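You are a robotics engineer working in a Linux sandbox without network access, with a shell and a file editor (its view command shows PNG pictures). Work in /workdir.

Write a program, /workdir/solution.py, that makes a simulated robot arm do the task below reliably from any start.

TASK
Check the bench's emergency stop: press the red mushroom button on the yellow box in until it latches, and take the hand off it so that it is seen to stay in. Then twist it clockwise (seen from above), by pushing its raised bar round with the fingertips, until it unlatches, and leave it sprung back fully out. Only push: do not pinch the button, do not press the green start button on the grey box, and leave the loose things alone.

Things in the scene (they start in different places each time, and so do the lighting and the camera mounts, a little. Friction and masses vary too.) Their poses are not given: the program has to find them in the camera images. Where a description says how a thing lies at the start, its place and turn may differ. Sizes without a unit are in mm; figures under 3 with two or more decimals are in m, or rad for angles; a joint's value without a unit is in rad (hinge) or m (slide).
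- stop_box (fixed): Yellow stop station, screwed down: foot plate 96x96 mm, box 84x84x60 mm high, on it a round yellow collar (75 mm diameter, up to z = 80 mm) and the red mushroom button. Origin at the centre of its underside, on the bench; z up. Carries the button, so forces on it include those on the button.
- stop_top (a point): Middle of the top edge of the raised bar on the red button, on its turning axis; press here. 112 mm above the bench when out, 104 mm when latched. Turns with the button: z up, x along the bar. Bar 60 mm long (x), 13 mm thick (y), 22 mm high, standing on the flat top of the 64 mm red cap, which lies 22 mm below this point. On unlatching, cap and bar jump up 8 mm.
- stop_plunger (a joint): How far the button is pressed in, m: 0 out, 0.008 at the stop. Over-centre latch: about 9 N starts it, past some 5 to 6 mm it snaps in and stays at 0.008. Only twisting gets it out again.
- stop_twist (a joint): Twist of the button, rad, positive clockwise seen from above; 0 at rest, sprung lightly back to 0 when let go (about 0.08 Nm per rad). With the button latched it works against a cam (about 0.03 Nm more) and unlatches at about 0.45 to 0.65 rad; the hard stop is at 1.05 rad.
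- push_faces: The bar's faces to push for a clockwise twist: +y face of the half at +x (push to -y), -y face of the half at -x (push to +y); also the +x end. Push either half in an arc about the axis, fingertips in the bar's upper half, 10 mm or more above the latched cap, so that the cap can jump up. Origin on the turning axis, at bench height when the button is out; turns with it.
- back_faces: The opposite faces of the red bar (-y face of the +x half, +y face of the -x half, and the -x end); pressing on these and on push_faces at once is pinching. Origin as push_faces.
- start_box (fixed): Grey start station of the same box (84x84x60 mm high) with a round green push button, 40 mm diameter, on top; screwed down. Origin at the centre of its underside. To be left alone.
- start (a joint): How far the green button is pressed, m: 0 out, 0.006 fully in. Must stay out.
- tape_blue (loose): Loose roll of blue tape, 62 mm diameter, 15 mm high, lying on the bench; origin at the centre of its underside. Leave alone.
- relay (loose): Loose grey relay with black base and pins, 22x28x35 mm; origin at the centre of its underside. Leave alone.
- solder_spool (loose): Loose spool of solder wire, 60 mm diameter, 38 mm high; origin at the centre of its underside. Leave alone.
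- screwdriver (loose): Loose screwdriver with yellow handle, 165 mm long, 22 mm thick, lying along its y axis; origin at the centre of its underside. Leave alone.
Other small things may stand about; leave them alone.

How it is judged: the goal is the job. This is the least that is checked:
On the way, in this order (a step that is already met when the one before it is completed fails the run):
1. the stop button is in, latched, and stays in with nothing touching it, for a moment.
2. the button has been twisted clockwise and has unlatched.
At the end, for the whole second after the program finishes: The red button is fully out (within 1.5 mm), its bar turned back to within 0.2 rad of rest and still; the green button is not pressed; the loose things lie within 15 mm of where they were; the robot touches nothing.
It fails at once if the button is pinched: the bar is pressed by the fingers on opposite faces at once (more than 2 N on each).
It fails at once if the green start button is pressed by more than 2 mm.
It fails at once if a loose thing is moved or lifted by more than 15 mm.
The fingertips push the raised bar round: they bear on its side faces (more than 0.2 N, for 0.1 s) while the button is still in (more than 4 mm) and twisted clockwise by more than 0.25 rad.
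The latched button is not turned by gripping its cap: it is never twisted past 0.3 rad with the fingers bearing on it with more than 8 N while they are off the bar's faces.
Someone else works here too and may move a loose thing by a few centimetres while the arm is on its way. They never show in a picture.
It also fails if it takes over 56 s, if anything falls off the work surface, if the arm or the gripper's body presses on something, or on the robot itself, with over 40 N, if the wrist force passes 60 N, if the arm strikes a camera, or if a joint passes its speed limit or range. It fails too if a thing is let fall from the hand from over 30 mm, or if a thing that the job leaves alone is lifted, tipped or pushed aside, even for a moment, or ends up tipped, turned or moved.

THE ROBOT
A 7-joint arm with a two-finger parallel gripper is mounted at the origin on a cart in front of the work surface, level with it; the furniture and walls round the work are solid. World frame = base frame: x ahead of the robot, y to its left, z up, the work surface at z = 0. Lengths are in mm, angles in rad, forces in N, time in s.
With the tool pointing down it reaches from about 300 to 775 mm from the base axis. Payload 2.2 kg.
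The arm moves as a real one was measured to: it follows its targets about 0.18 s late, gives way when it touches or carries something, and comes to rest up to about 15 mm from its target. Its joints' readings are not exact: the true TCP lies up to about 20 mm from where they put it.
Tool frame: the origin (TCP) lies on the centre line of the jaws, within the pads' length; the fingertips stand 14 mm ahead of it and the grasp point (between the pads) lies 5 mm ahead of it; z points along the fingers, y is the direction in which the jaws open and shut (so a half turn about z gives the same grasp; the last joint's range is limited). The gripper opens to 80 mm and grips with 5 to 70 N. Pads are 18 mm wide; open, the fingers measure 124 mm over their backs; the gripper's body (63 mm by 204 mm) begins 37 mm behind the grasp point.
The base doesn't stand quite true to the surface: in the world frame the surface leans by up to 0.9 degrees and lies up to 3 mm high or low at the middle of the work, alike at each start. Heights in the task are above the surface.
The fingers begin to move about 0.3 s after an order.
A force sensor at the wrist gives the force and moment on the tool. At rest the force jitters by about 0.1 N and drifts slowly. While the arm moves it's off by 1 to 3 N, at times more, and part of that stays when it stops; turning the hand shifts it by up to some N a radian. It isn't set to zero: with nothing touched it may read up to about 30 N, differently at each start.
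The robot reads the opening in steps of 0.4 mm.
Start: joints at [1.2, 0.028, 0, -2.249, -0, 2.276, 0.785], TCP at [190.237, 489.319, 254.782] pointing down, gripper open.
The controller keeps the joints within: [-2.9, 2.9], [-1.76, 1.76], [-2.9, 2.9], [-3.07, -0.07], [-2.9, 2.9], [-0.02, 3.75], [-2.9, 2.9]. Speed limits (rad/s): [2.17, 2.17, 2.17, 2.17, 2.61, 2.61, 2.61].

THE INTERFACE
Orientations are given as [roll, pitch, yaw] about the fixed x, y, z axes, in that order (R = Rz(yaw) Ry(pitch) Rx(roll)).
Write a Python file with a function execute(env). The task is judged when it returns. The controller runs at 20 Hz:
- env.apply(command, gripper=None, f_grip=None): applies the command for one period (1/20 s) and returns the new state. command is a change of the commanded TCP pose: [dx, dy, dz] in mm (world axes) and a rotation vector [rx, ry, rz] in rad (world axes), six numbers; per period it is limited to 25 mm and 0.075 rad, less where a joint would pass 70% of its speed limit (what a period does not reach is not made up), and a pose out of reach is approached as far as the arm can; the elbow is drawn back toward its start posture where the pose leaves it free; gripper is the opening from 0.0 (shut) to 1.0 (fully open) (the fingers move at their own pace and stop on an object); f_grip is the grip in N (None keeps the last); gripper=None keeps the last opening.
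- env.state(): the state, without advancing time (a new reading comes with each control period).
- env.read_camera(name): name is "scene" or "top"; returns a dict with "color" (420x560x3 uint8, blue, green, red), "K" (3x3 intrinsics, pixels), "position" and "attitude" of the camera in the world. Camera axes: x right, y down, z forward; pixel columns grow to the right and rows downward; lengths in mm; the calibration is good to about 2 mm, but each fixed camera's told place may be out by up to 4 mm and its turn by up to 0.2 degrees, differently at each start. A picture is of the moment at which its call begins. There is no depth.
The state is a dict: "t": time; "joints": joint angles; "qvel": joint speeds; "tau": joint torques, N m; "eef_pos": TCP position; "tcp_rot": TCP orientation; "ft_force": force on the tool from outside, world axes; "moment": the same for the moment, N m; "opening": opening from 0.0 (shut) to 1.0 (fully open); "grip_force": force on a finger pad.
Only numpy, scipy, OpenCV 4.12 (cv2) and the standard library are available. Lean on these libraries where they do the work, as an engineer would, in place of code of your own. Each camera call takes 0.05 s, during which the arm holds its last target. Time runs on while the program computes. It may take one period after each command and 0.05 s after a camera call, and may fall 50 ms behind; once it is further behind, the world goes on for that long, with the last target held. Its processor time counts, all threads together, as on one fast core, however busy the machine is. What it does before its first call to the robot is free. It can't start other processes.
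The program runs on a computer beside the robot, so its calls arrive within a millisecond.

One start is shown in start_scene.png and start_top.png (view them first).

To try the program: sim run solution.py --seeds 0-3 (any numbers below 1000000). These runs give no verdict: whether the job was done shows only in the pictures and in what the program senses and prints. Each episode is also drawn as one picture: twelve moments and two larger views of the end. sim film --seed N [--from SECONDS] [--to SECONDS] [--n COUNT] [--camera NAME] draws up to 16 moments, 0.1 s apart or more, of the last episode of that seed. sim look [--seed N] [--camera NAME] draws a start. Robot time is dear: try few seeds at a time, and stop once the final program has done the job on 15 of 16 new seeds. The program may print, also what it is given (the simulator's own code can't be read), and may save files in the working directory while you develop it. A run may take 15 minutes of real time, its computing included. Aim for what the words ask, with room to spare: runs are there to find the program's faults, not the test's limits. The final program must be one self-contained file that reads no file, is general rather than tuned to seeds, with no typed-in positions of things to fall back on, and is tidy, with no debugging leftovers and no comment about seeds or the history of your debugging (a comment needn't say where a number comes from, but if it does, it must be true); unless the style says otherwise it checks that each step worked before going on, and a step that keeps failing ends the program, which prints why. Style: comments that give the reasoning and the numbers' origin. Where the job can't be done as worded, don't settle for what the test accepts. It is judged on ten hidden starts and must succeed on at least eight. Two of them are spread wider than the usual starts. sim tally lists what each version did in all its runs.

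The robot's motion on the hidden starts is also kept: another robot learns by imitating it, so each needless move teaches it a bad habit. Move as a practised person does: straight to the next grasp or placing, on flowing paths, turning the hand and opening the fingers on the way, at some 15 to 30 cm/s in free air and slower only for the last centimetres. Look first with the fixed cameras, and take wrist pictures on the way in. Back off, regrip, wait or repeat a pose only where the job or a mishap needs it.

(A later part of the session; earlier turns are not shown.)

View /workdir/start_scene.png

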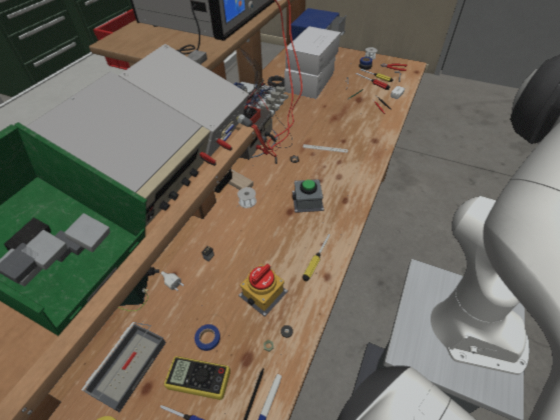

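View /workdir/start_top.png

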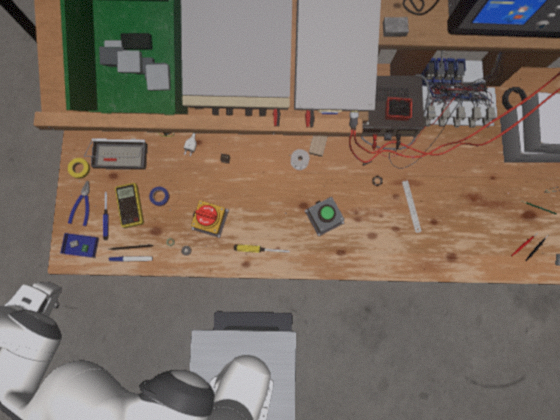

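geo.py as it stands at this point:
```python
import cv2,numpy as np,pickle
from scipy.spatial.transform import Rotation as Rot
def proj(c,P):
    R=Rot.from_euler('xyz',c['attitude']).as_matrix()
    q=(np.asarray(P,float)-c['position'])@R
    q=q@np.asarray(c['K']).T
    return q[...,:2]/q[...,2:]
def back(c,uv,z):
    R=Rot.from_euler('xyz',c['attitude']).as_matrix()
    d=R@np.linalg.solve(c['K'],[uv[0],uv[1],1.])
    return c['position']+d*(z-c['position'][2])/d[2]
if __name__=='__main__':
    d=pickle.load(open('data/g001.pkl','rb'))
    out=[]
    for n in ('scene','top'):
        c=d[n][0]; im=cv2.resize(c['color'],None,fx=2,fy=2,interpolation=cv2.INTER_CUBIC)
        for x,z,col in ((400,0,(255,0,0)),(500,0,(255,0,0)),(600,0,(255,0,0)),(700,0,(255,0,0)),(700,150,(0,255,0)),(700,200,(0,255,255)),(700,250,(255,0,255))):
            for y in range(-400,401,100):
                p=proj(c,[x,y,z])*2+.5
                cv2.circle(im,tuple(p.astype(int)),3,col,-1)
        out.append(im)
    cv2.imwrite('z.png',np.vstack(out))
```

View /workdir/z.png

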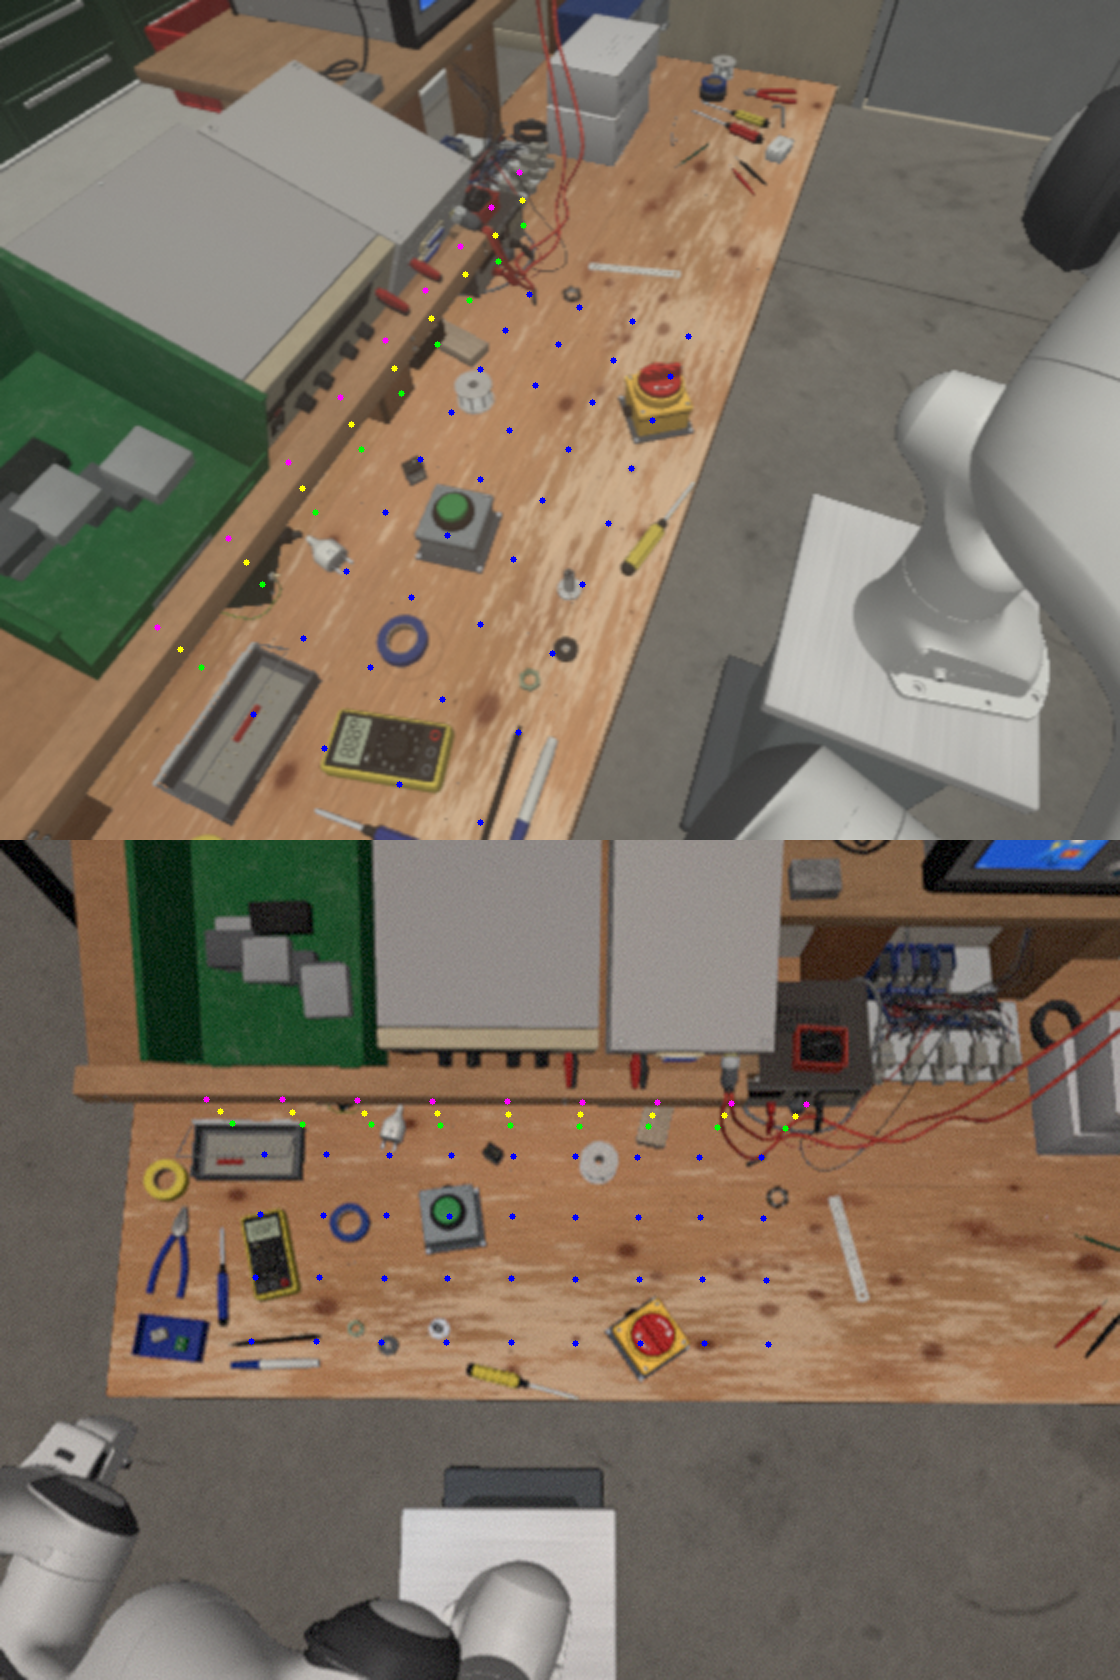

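```bash
cd /workdir; cat > ex1.py <<'E'
import numpy as np, cv2, pickle, time, os
from scipy.spatial.transform import Rotation as Rot
def back(c,uv,z):
    R=Rot.from_euler('xyz',c['attitude']).as_matrix()
    d=R@np.linalg.solve(c['K'],[uv[0],uv[1],1.])
    return c['position']+d*(z-c['position'][2])/d[2]
def find(im):
    f=im.astype(np.float32);b,g,r=cv2.split(f)
    red=((r>2.2*g)&(r>70)).astype(np.float32)
    yel=((r>2.5*b)&(g>0.62*r)&(r>70)).astype(np.float32)
    s=cv2.blur(red,(21,21))**2*cv2.blur(yel,(35,35))
    return cv2.minMaxLoc(s)[3]
def execute(env):
    s=env.state(); log=[]; pics=[]
    def snap():
        for n in ('scene','top'):
            s=env.state(); pics.append((n,s,env.read_camera(n)))
    snap()
    c=pics[1][2]; B=back(c,find(c['color']),95); print(B)
    cur=np.r_[s['eef_pos'],s['tcp_rot'][2]]
    def go(p,T,hold=12):
        nonlocal cur
        p0=cur.copy(); n=int(T*20)
        for i in range(1,n+hold+1):
            u=min(1,i/n); u=u**3*(10-15*u+6*u*u); q=p0+(p-p0)*u
            d=q-cur; s=env.apply([*d[:3],0,0,d[3]],gripper=0.0,f_grip=20); cur=q; log.append((cur.copy(),s))
        print(p.round(1),(s['eef_pos']-p[:3]).round(1),s['tcp_rot'].round(3),s['ft_force'].round(1),s['opening'])
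        snap()
    m=(cur[:2]+B[:2])/2
    go(np.r_[m,220,1.2],1.5)
    go(np.r_[B[:2],170,1.2],1.5)
    go(np.r_[B[:2],170,0.6],1)
    go(np.r_[B[:2],170,0.0],1)
    go(np.r_[B[0]-20,B[1],170,2.0],2.8)
    k='%d_%d'%(B[0],B[1])
    pickle.dump((B,log,pics),open('data/e1_%s.pkl'%k,'wb'))
E
sim run ex1.py --seeds 0,2; ls data pics
```

```text
seed 0: ran (12.7 s)
  peaks (forces smoothed over 0.04 s; joint_speed as a share of its limit): {'wrist_N': 1.64, 'joint_speed': 0.51}
  printed:
    [ 404.74581951 -207.59709656   95.        ]
    [297.6 141.  220.    1.2] [ 4.5  4.4 -1.5] [-3.13   0.018  1.174] [ 2.5  5.  -8.2] 0.004608695652173913
    [ 404.7 -207.6  170.     1.2] [-3.1  4.3 -1.2] [-3.137  0.008  1.185] [ 2.2  4.8 -7.9] 0.004608695652173913
    [ 404.7 -207.6  170.     0.6] [-4.1  2.3 -1. ] [-3.141  0.005  0.621] [ 3.7  4.3 -7.8] 0.004608695652173913
    [ 404.7 -207.6  170.     0. ] [-4.1  2.2 -1. ] [3.139 0.005 0.021] [ 4.8  3.1 -8. ] 0.004608695652173913
    [ 384.7 -207.6  170.     2. ] [ 7.3 -0.8 -4.3] [-3.13  -0.008  1.978] [ 0.6  4.3 -7.6] 0.004608695652173913
seed 2: ran (12.7 s)
  peaks (forces smoothed over 0.04 s; joint_speed as a share of its limit): {'wrist_N': 1.28, 'joint_speed': 0.48}
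  printed:
    [610.09878246 164.56620021  95.        ]
    [400.2 327.1 220.    1.2] [-3.1 -2.2  1.1] [3.135 0.009 1.18 ] [-0.2 -1.8 -6.7] 0.004608695652173913
    [610.1 164.6 170.    1.2] [-4.3 -0.4  0.3] [3.126e+00 1.000e-03 1.181e+00] [ 0.2 -1.7 -6.4] 0.004608695652173913
    [6.101e+02 1.646e+02 1.700e+02 6.000e-01] [-3.9 -2.3  0.1] [ 3.132 -0.008  0.616] [-0.5 -1.6 -6.7] 0.004608695652173913
    [610.1 164.6 170.    0. ] [-4.1 -2.3  0.1] [ 3.139 -0.01   0.016] [-1.  -1.9 -6.7] 0.004608695652173913
    [590.1 164.6 170.    2. ] [ 7.   3.  -3.5] [-3.139 -0.004  1.975] [-0.1 -1.3 -6.2] 0.004608695652173913
seed 0 drawn, picture: /workdir/pics/film_4_0.png
seed 2 drawn, picture: /workdir/pics/film_4_2.png
2 run
data:
e1_404_-207.pkl
e1_610_164.pkl
g000.pkl
g001.pkl

pics:
film_4_0.png
film_4_2.png
look_1.png
look_10.png
look_11.png
look_12.png
look_13.png
look_14.png
look_15.png
look_16.png
look_17.png
look_18.png
look_19.png
look_2.png
look_20.png
look_3.png
look_4.png
look_5.png
look_6.png
look_7.png
look_9.png
```

```bash
cd /workdir; cat > v1.py <<'E'
from geo import *
import glob
rows=[]
for f in sorted(glob.glob('data/e1_*')):
    B,log,pics=pickle.load(open(f,'rb'))
    for cam in ('scene','top'):
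        r=[]
        for n,s,c in pics[2:]:
            if n!=cam: continue
            u,v=proj(c,s['eef_pos']+[0,0,20]).astype(int)
            im=cv2.copyMakeBorder(c['color'],100,100,100,100,0)[v+40:v+160,u+40:u+160]
            im=cv2.resize(im,None,fx=3,fy=3,interpolation=cv2.INTER_CUBIC)
            R=Rot.from_euler('xyz',s['tcp_rot']).as_matrix()
            p=(proj(c,s['eef_pos']+14*R[:,2])-[u-60,v-60]+.5)*3-.5
            cv2.circle(im,tuple(p.round().astype(int)),2,(0,255,0),-1)
            r.append(im)
        rows.append(np.hstack(r))
cv2.imwrite('z.png',np.vstack(rows))
E
python3 v1.py
```

View /workdir/z.png

View /workdir/pics/film_4_2.png

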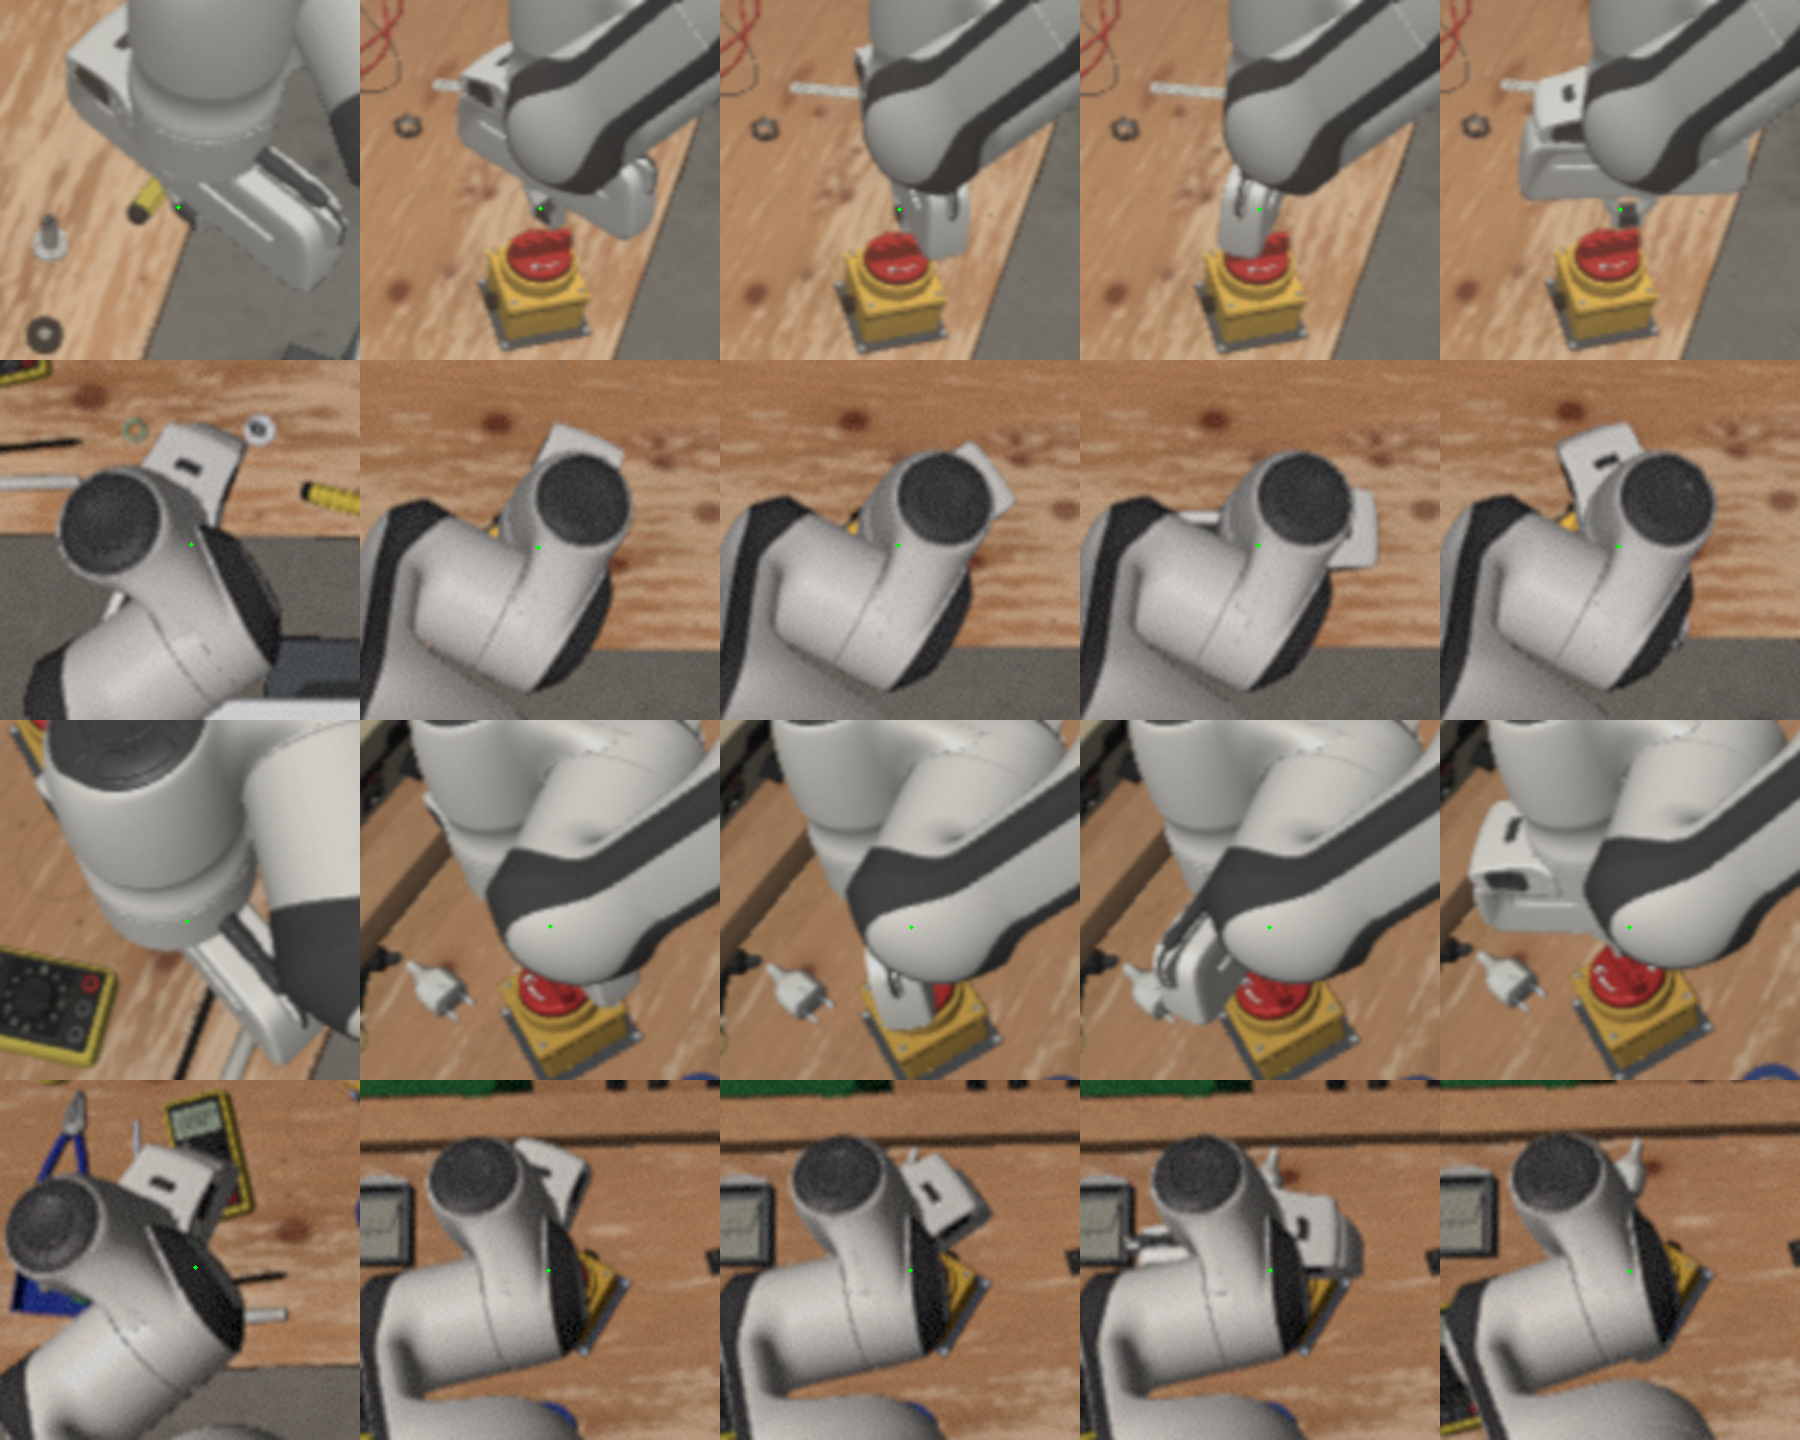

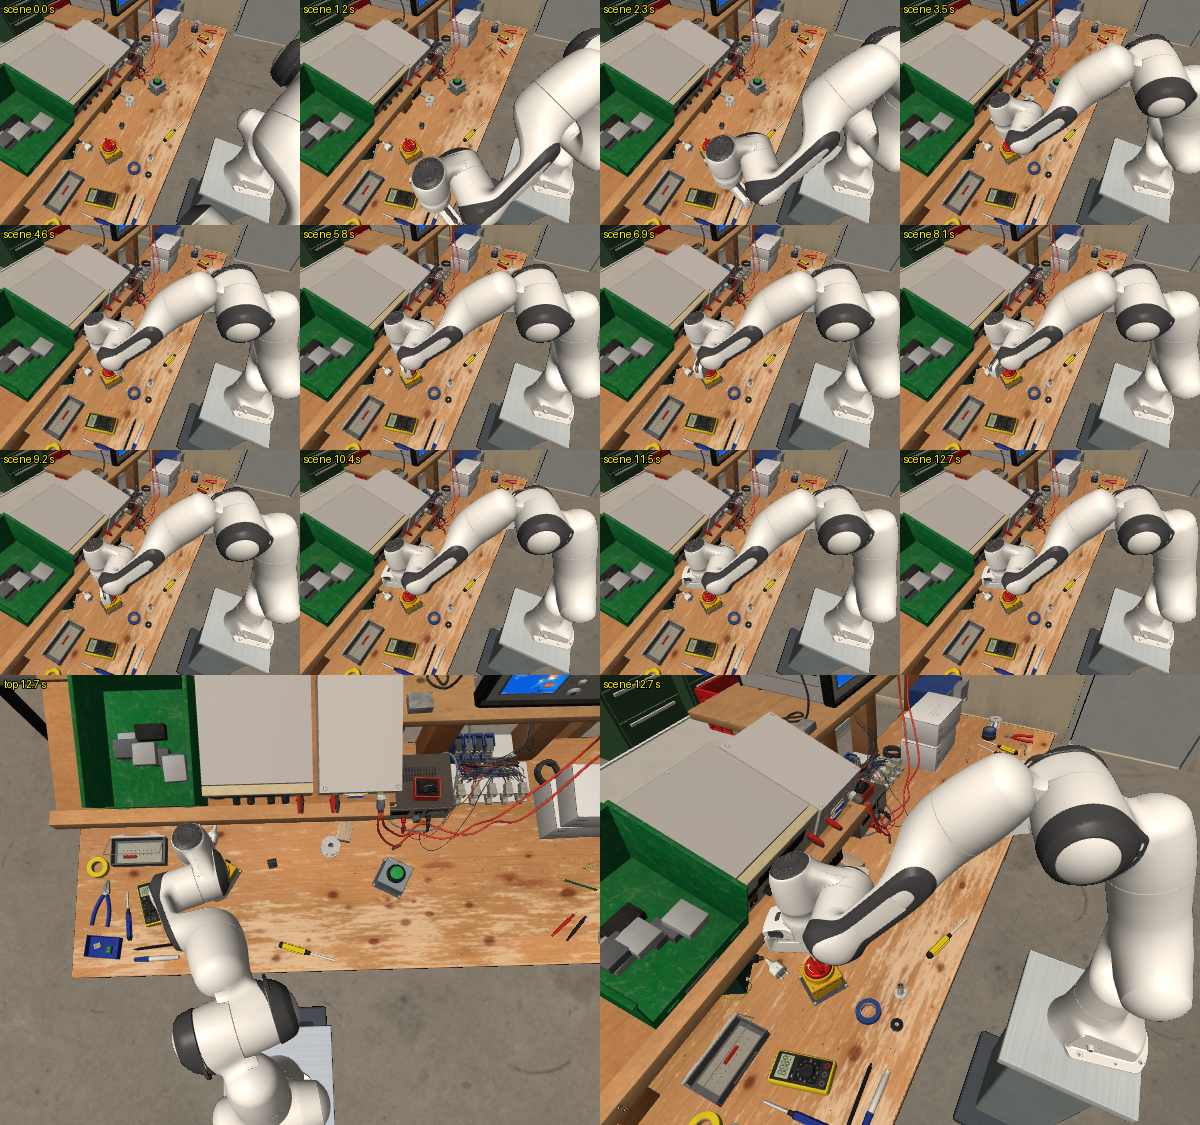

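```bash
cd /workdir; cat > kin.py <<'E'
import numpy as np
DH=[(0,333,0),(0,0,-np.pi/2),(0,316,np.pi/2),(82.5,0,np.pi/2),(-82.5,384,-np.pi/2),(0,0,np.pi/2),(88,0,np.pi/2)]
def frames(q):
    T=np.eye(4);out=[]
    for (a,d,al),t in zip(DH,q):
        ca,sa,c,s=np.cos(al),np.sin(al),np.cos(t),np.sin(t)
        T=T@np.array([[c,-s,0,a],[s*ca,c*ca,-sa,-d*sa],[s*sa,c*sa,ca,d*ca],[0,0,0,1]])
        out.append(T)
    return out
E
cat > v2.py <<'E'
from geo import *
from kin import *
import glob
rows=[]
for f in sorted(glob.glob('data/e1_*')):
    B,log,pics=pickle.load(open(f,'rb'))
    for n,s,c in pics[::4]:
        T=frames(s['joints'])[6]
        print(T[:3,:3].T@(s['eef_pos']-T[:3,3]),Rot.from_matrix(T[:3,:3].T@Rot.from_euler('xyz',s['tcp_rot']).as_matrix()).as_rotvec(),s['joints'].round(2))
    for cam in ('scene','top'):
        r=[]
        for n,s,c in pics[2:6]+pics[-2:]:
            if n!=cam: continue
            T=frames(s['joints'])[6]
            P=T[:3,3]-80*T[:3,2]
            u,v=proj(c,P).astype(int)
            h=50 if cam=='scene' else 25; z=250//h
            im=cv2.copyMakeBorder(c['color'],100,100,100,100,0)[v+100-h:v+100+h,u+100-h:u+100+h]
            im=cv2.resize(im,None,fx=z,fy=z,interpolation=cv2.INTER_CUBIC)
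            for a in np.linspace(0,6.28,24):
                p=(proj(c,P+33*(np.cos(a)*T[:3,0]+np.sin(a)*T[:3,1]))-[u-h,v-h]+.5)*z-.5
                cv2.circle(im,tuple(p.round().astype(int)),2,(0,255,0),-1)
            r.append(im)
        rows.append(np.hstack(r))
cv2.imwrite('z.png',np.vstack(rows))
E
python3 v2.py
```

View /workdir/z.png

```text
[-3.69422705e-13 -3.41378444e-13  2.05600000e+02] [ 1.68720392e-15 -8.40830422e-16 -7.85397007e-01] [ 1.2   0.03  0.   -2.25 -0.    2.28  0.79]
[ 3.73516629e-13 -5.37945950e-13  2.05600000e+02] [ 1.04158868e-15  1.57990720e-15 -7.85397007e-01] [ 0.24 -0.   -0.71 -2.56 -0.02  2.55 -0.85]
[-2.22560962e-13 -5.81361967e-13  2.05600000e+02] [ 1.75310017e-15  1.24821917e-16 -7.85397007e-01] [-0.24 -0.   -0.24 -2.56 -0.01  2.55  0.3 ]
[-4.16406743e-13 -4.21100493e-13  2.05600000e+02] [ 1.74389557e-15 -6.56133495e-16 -7.85397007e-01] [ 1.2   0.03  0.   -2.25 -0.    2.28  0.79]
[ 1.46887590e-14 -4.16347565e-13  2.05600000e+02] [ 1.58904988e-15  6.64121713e-16 -7.85397007e-01] [ 0.42  0.43 -0.17 -1.92  0.08  2.36 -0.18]
[-1.70977526e-13 -3.83896606e-13  2.05600000e+02] [ 1.29108547e-15 -1.12134399e-15 -7.85397007e-01] [ 0.41  0.43 -0.16 -1.92  0.09  2.36  0.98]
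```

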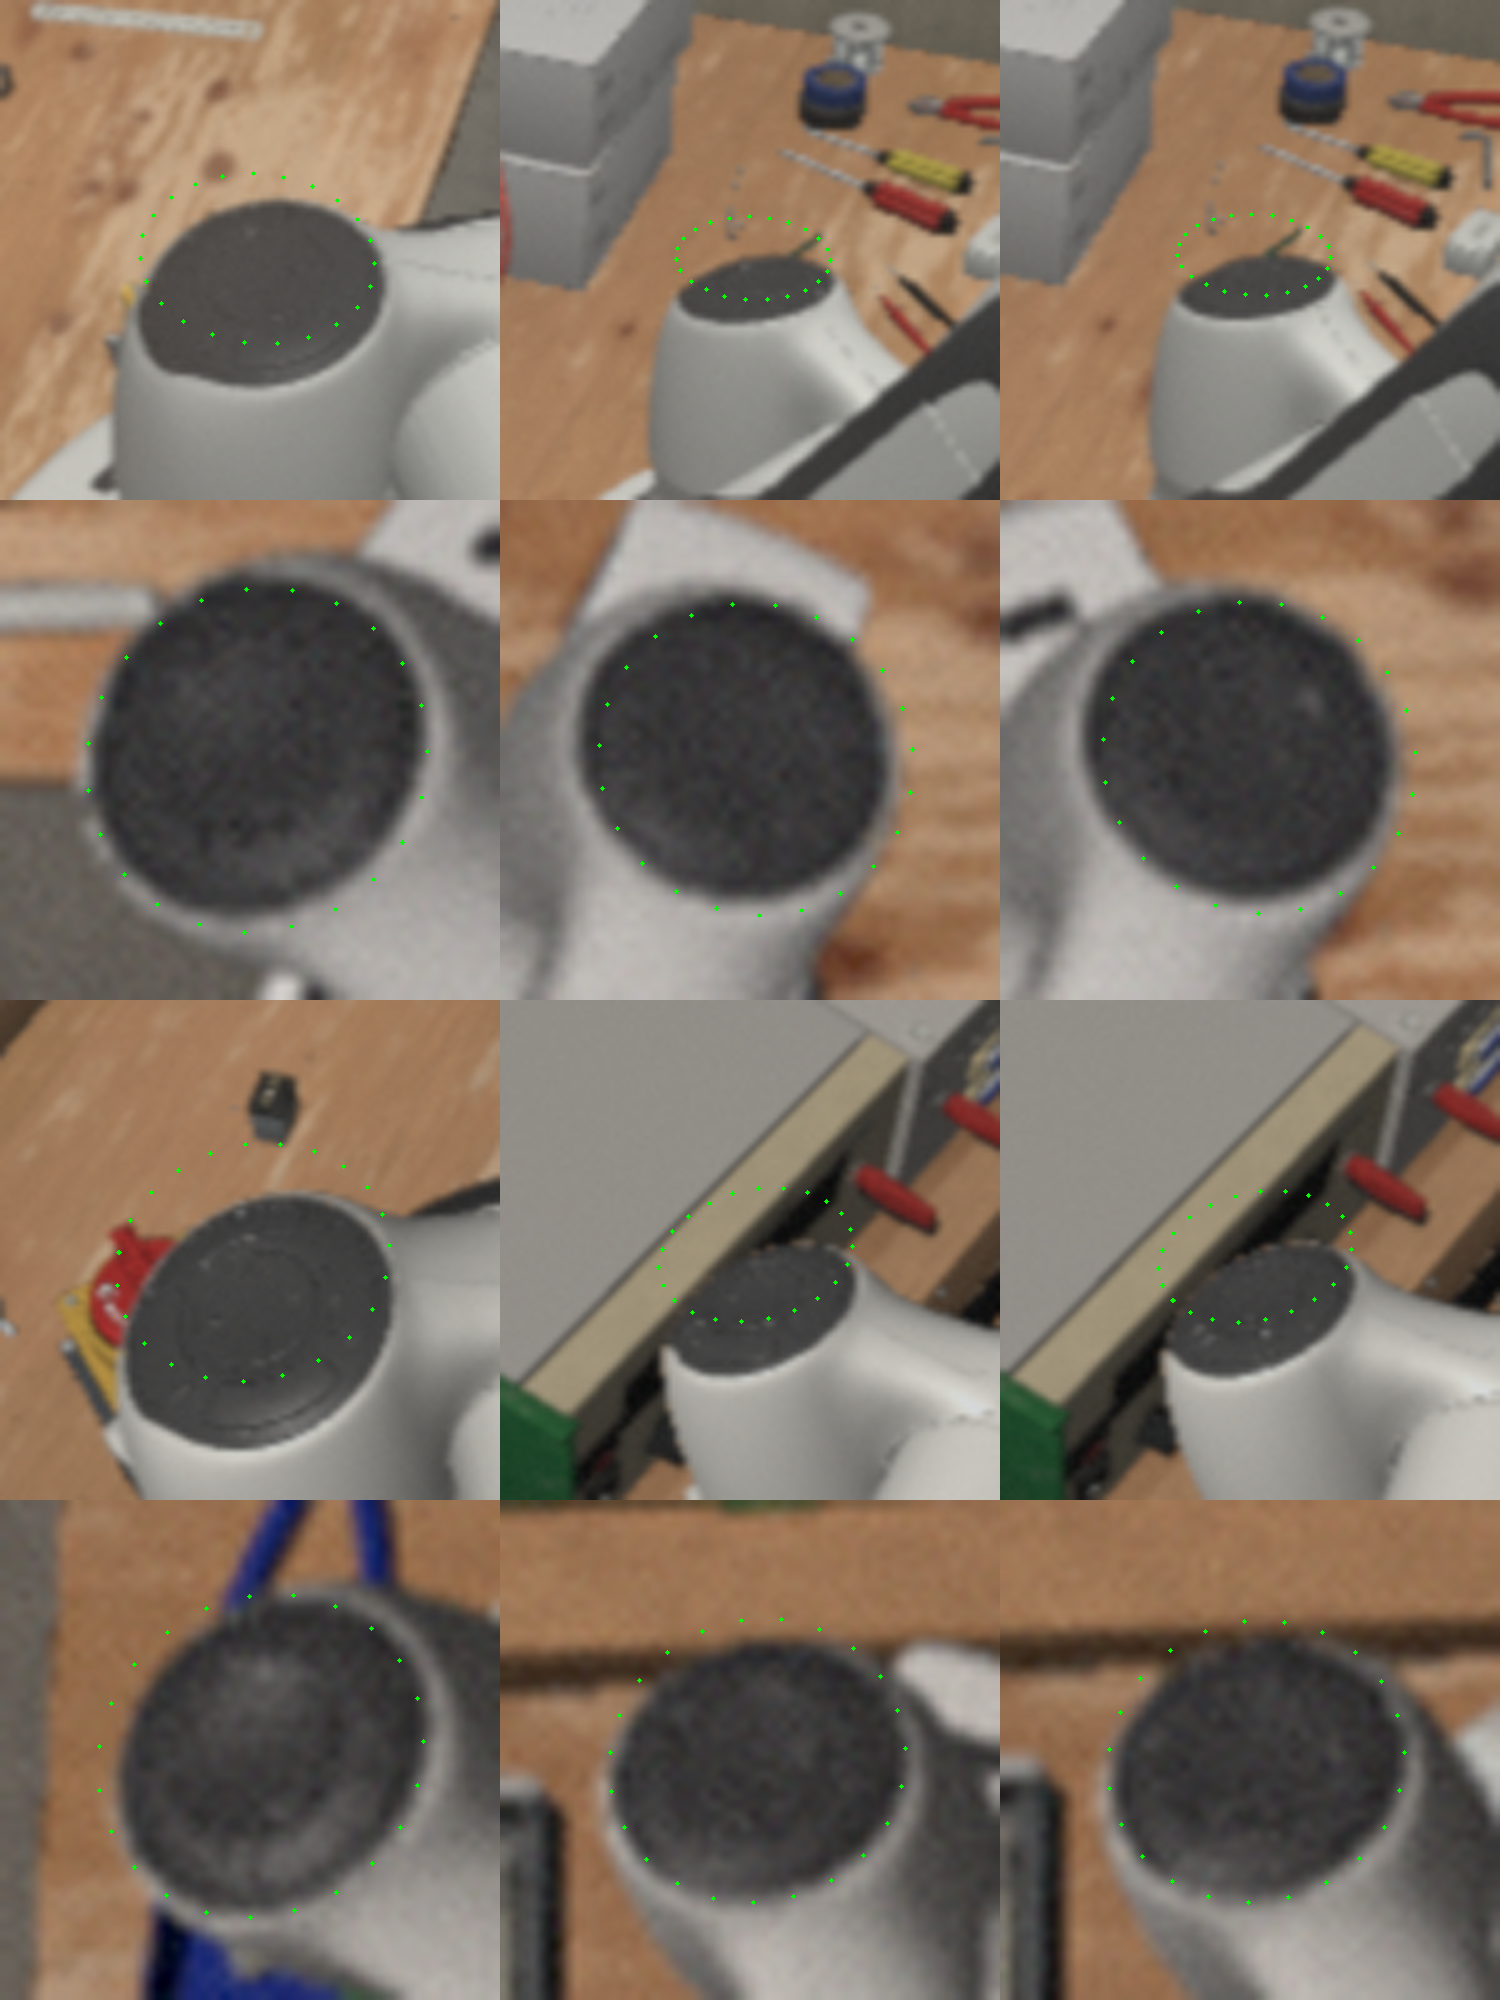

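```bash
cd /workdir; cat > boxfit.py <<'E'
import cv2, numpy as np
from scipy.spatial.transform import Rotation
from scipy.optimize import least_squares
from scipy.special import expit
class View:
    def __init__(self, shot):
        self.image = shot["color"]
        self.K = np.asarray(shot["K"], float)
        self.origin = np.asarray(shot["position"], float)
        self.R = Rotation.from_euler("xyz", shot["attitude"]).as_matrix()
    def project(self, points):
        q = (np.asarray(points, float) - self.origin) @ self.R @ self.K.T
        return q[..., :2] / q[..., 2:]
    def at_height(self, pixel, z):
        ray = self.R @ np.linalg.solve(self.K, [pixel[0], pixel[1], 1.0])
        return self.origin + ray * (z - self.origin[2]) / ray[2]

def rect(hx, hy, y=0.0):
    return np.array([[hx, y+hy], [-hx, y+hy], [-hx, y-hy], [hx, y-hy]])
def circle(r, n=20):
    a = np.arange(n) * 2*np.pi/n
    return r * (1+np.pi**2/(3*n*n)) * np.c_[np.cos(a), np.sin(a)]
def prism(outline, *heights):
    return np.vstack([np.c_[outline, np.full(len(outline), z)] for z in heights])
def walls(outline,z0,z1):
    return [prism(outline[[i,(i+1)%4]],z0,z1) for i in range(4)]
def station_faces(eye):
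    faces=[prism(rect(48,48),0,4)]
    def block(o,z0,z1):
        for i in range(4):
            e=o[[i,(i+1)%4]]; m=e.mean(0)
            if m@(eye[:2]-m)>0: faces.append(prism(e,z0,z1))
        faces.append(prism(o,z1))
    block(rect(42,42),4,60)
    faces+= [prism(circle(37.5),60,80),prism(circle(37.5),80),prism(circle(32),80,90),prism(circle(32),90),
             prism(rect(12,2.5,20),90),prism(rect(12,2.5,-20),90)]
    block(rect(30,6.5),90,112)
    return faces
def rot_z(a):
    c,s=np.cos(a),np.sin(a); return np.array([[c,-s,0],[s,c,0],[0,0,1]])
def coverage(corners, pixels):
    hull=cv2.convexHull(corners.astype(np.float32))[:,0]
    edge=np.roll(hull,-1,0)-hull
    n=np.c_[edge[:,1],-edge[:,0]]/(np.hypot(*edge.T)[:,None]+1e-6)
    d=(n@pixels-(n*hull).sum(1)[:,None]).max(0)
    return expit(-d/np.float32(0.45))
class StationFit:
    def __init__(self, view, xy):
        self.view=view
        outline=view.project(prism(circle(76),0,60).tolist()+prism(circle(44),112).tolist()+np.r_[xy,0])
        mask=np.zeros(view.image.shape[:2],np.uint8)
        cv2.fillConvexPoly(mask,cv2.convexHull(outline.round().astype(np.int32)),1)
        v,u=np.nonzero(mask)
        self.pixels=np.array([u,v],np.float32); self.colour=view.image[v,u].astype(np.float32)
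    def residual(self,pose,show=False):
        R=rot_z(pose[2]); o=np.r_[pose[:2],0]
        free=np.ones(self.pixels.shape[1],np.float32); shares=[]
        for f in station_faces((self.view.origin-o)@R)[::-1]:
            s=free*coverage(self.view.project(f@R.T+o),self.pixels)
            shares.append(s); free=free-s
        A=np.array(shares+[free],float)
        col=np.linalg.solve(A@A.T+1e-3*np.eye(len(A)),A@self.colour)
        if show: return A.T@col
        return (A.T@col-self.colour).ravel()
    def refine(self,pose,n=6):
        r=least_squares(self.residual,pose,jac=self.jac,x_scale=[1,1,.03],max_nfev=n,xtol=1e-4,ftol=1e-3)
        return r.x,r.cost
    def jac(self,p):
        r=self.residual(p)
        return np.array([(self.residual(p+d)-r)/d.sum() for d in np.diag([.3,.3,.01])]).T
def spot(view):
    b,g,r=cv2.split(view.image.astype(np.float32)+5)
    red=np.clip(((r-g)/(r+g)-0.3)/0.15,0,1)
    yellow=np.clip(((g-b)/(g+b)-0.3)/0.15,0,1)
    s=cv2.GaussianBlur(red,(0,0),7)**2*cv2.blur(yellow,(37,37))
    u,v=cv2.minMaxLoc(s)[3]
    w=red[v-15:v+16,u-15:u+16]; m=cv2.moments(w)
    return view.at_height((u-15+m['m10']/m['m00'],v-15+m['m01']/m['m00']),93)[:2],s.max()
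def fit_station(top,scene):
    xy,sc=spot(top)
    ft=StationFit(top,xy)
    yaws=np.arange(12)*np.pi/12
    yaw=min(yaws,key=lambda a:np.sum(ft.residual(np.r_[xy,a])**2))
    pt,_=ft.refine(np.r_[xy,yaw])
    fs=StationFit(scene,pt[:2])
    ps,_=fs.refine(pt,10)
    costs=[[np.sum(f.residual(p+[0,0,t])**2)/f.colour.size for t in (0,np.pi/2)] for f,p in ((ft,pt),(fs,ps))]
    return pt,ps,np.array(costs),ft,fs,sc
if __name__=='__main__':
    import pickle,glob,time
    sets=[]
    for f in glob.glob('data/g*'):
        d=pickle.load(open(f,'rb')); sets.append((d['top'][0],d['scene'][0]))
    for f in glob.glob('data/e1*'):
        p=pickle.load(open(f,'rb'))[2]; sets.append((p[1][2],p[0][2]))
    rows=[]
    for t,s in sets:
        t0=time.process_time(); pt,ps,c,ft,fs,sc=fit_station(View(t),View(s)); print(pt.round(2),ps.round(2),c.round(0).tolist(),sc,time.process_time()-t0)
        r=[]
        for f,p in ((ft,pt),(fs,ps)):
            u,v=f.view.project([*p[:2],50]).astype(int)
            im=f.view.image.copy(); im[f.pixels[1].astype(int),f.pixels[0].astype(int)]=f.residual(p,True).clip(0,255)
            r+=[cv2.resize(i[v-32:v+32,u-32:u+32],None,fx=6,fy=6,interpolation=cv2.INTER_CUBIC) for i in (f.view.image,im)]
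        rows.append(np.hstack(r))
    cv2.imwrite('z.png',np.vstack(rows))
E
OMP_NUM_THREADS=1 OPENBLAS_NUM_THREADS=1 python3 boxfit.py
```

View /workdir/z.png

```text
[ 406.38 -208.98    0.6 ] [ 398.73 -209.42    0.6 ] [[213.0, 262.0], [138.0, 196.0]] 0.055016637 0.111753047
[641.21  -6.14   2.39] [646.2   -8.85   2.39] [[102.0, 138.0], [102.0, 139.0]] 0.063835375 0.09831518300000003
[615.37 169.26   2.59] [607.96 174.28   2.6 ] [[140.0, 214.0], [128.0, 164.0]] 0.045905437 0.10805932799999995
[ 406.39 -208.98    0.6 ] [ 398.73 -209.42    0.6 ] [[212.0, 260.0], [138.0, 196.0]] 0.055094343 0.10650444999999997
```

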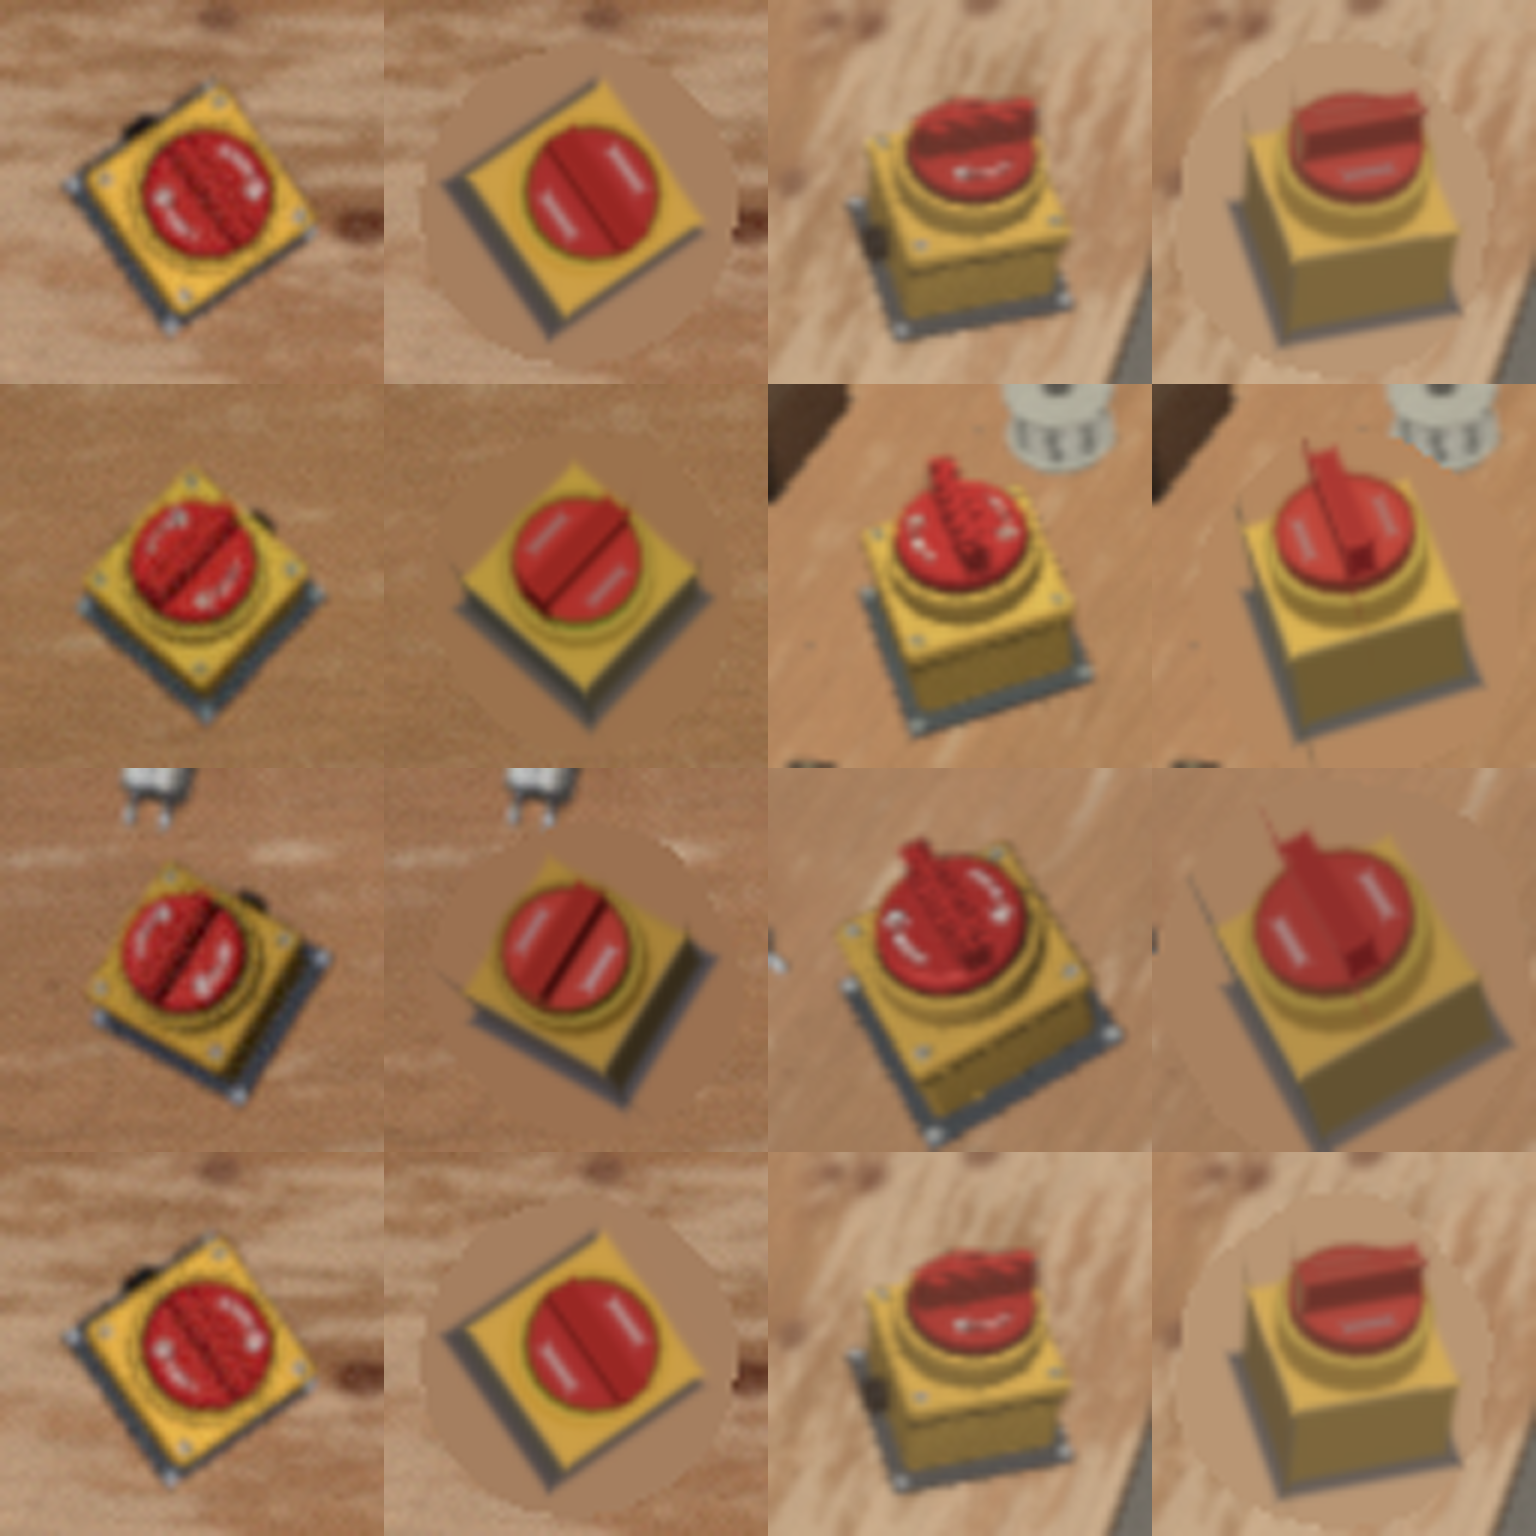

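```bash
cd /workdir; python3 -c "import matplotlib; print(matplotlib.__version__)"; cat > plot.py <<'E'
import cv2,numpy as np
COL=[(0,0,220),(0,150,0),(220,0,0),(0,160,200),(160,0,160),(100,100,100),(200,160,0)]
def plot(panels,t,fn='z.png',W=1500,H=230,marks=()):
    out=[]
    for name,Y in panels:
        Y=np.asarray(Y,float).reshape(len(t),-1); im=np.full((H,W,3),255,np.uint8)
        lo,hi=np.nanmin(Y),np.nanmax(Y); hi+=1e-9
        X=lambda a:(60+(a-t[0])/(t[-1]-t[0])*(W-70)); Yp=lambda a:H-15-(a-lo)/(hi-lo)*(H-30)
        st=10**np.floor(np.log10((hi-lo)/2)); st*=(1 if (hi-lo)/st<8 else 2)
        for v in np.arange(np.ceil(lo/st)*st,hi,st):
            cv2.line(im,(60,int(Yp(v))),(W,int(Yp(v))),(225,)*3);cv2.putText(im,'%.4g'%(round(v,6)),(2,int(Yp(v))+4),0,.4,(0,0,0))
        for v in np.arange(np.ceil(t[0]),t[-1],1):
            cv2.line(im,(int(X(v)),0),(int(X(v)),H),(225,)*3);cv2.putText(im,'%g'%v,(int(X(v)),H-2),0,.4,(0,0,0))
        for k in range(Y.shape[1]):
            cv2.polylines(im,[np.c_[X(np.asarray(t)),Yp(Y[:,k])].round().astype(np.int32)],False,COL[k%7],1,cv2.LINE_AA)
        cv2.putText(im,name,(70,14),0,.5,(0,0,0)); out.append(im)
    cv2.imwrite(fn,np.vstack(out))
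E
python3 -c "
import pickle,numpy as np
from plot import plot
B,log,p=pickle.load(open('data/e1_404_-207.pkl','rb'))
t=np.array([s['t'] for c,s in log]);C=np.array([c for c,s in log]);P=np.array([s['eef_pos'] for c,s in log]);F=np.array([s['ft_force'] for c,s in log])
Cd=np.array([np.interp(t-.13,t,C[:,i]) for i in range(3)]).T
R=np.array([s['tcp_rot'] for c,s in log]);R[:,0]=R[:,0]%(2*np.pi)-np.pi;R[:,2]-=np.interp(t-.13,t,C[:,3])
plot([('pos',P),('err',P-C[:,:3]),('err delayed',P-Cd),('rot',R),('F',F-F[0]),('M',[s['moment'] for c,s in log]),('open',[s['opening'] for c,s in log])],t)
"
```

View /workdir/z.png

```text
Traceback (most recent call last):
  File "<string>", line 1, in <module>
    import matplotlib; print(matplotlib.__version__)
    ^^^^^^^^^^^^^^^^^
ModuleNotFoundError: No module named 'matplotlib'
```

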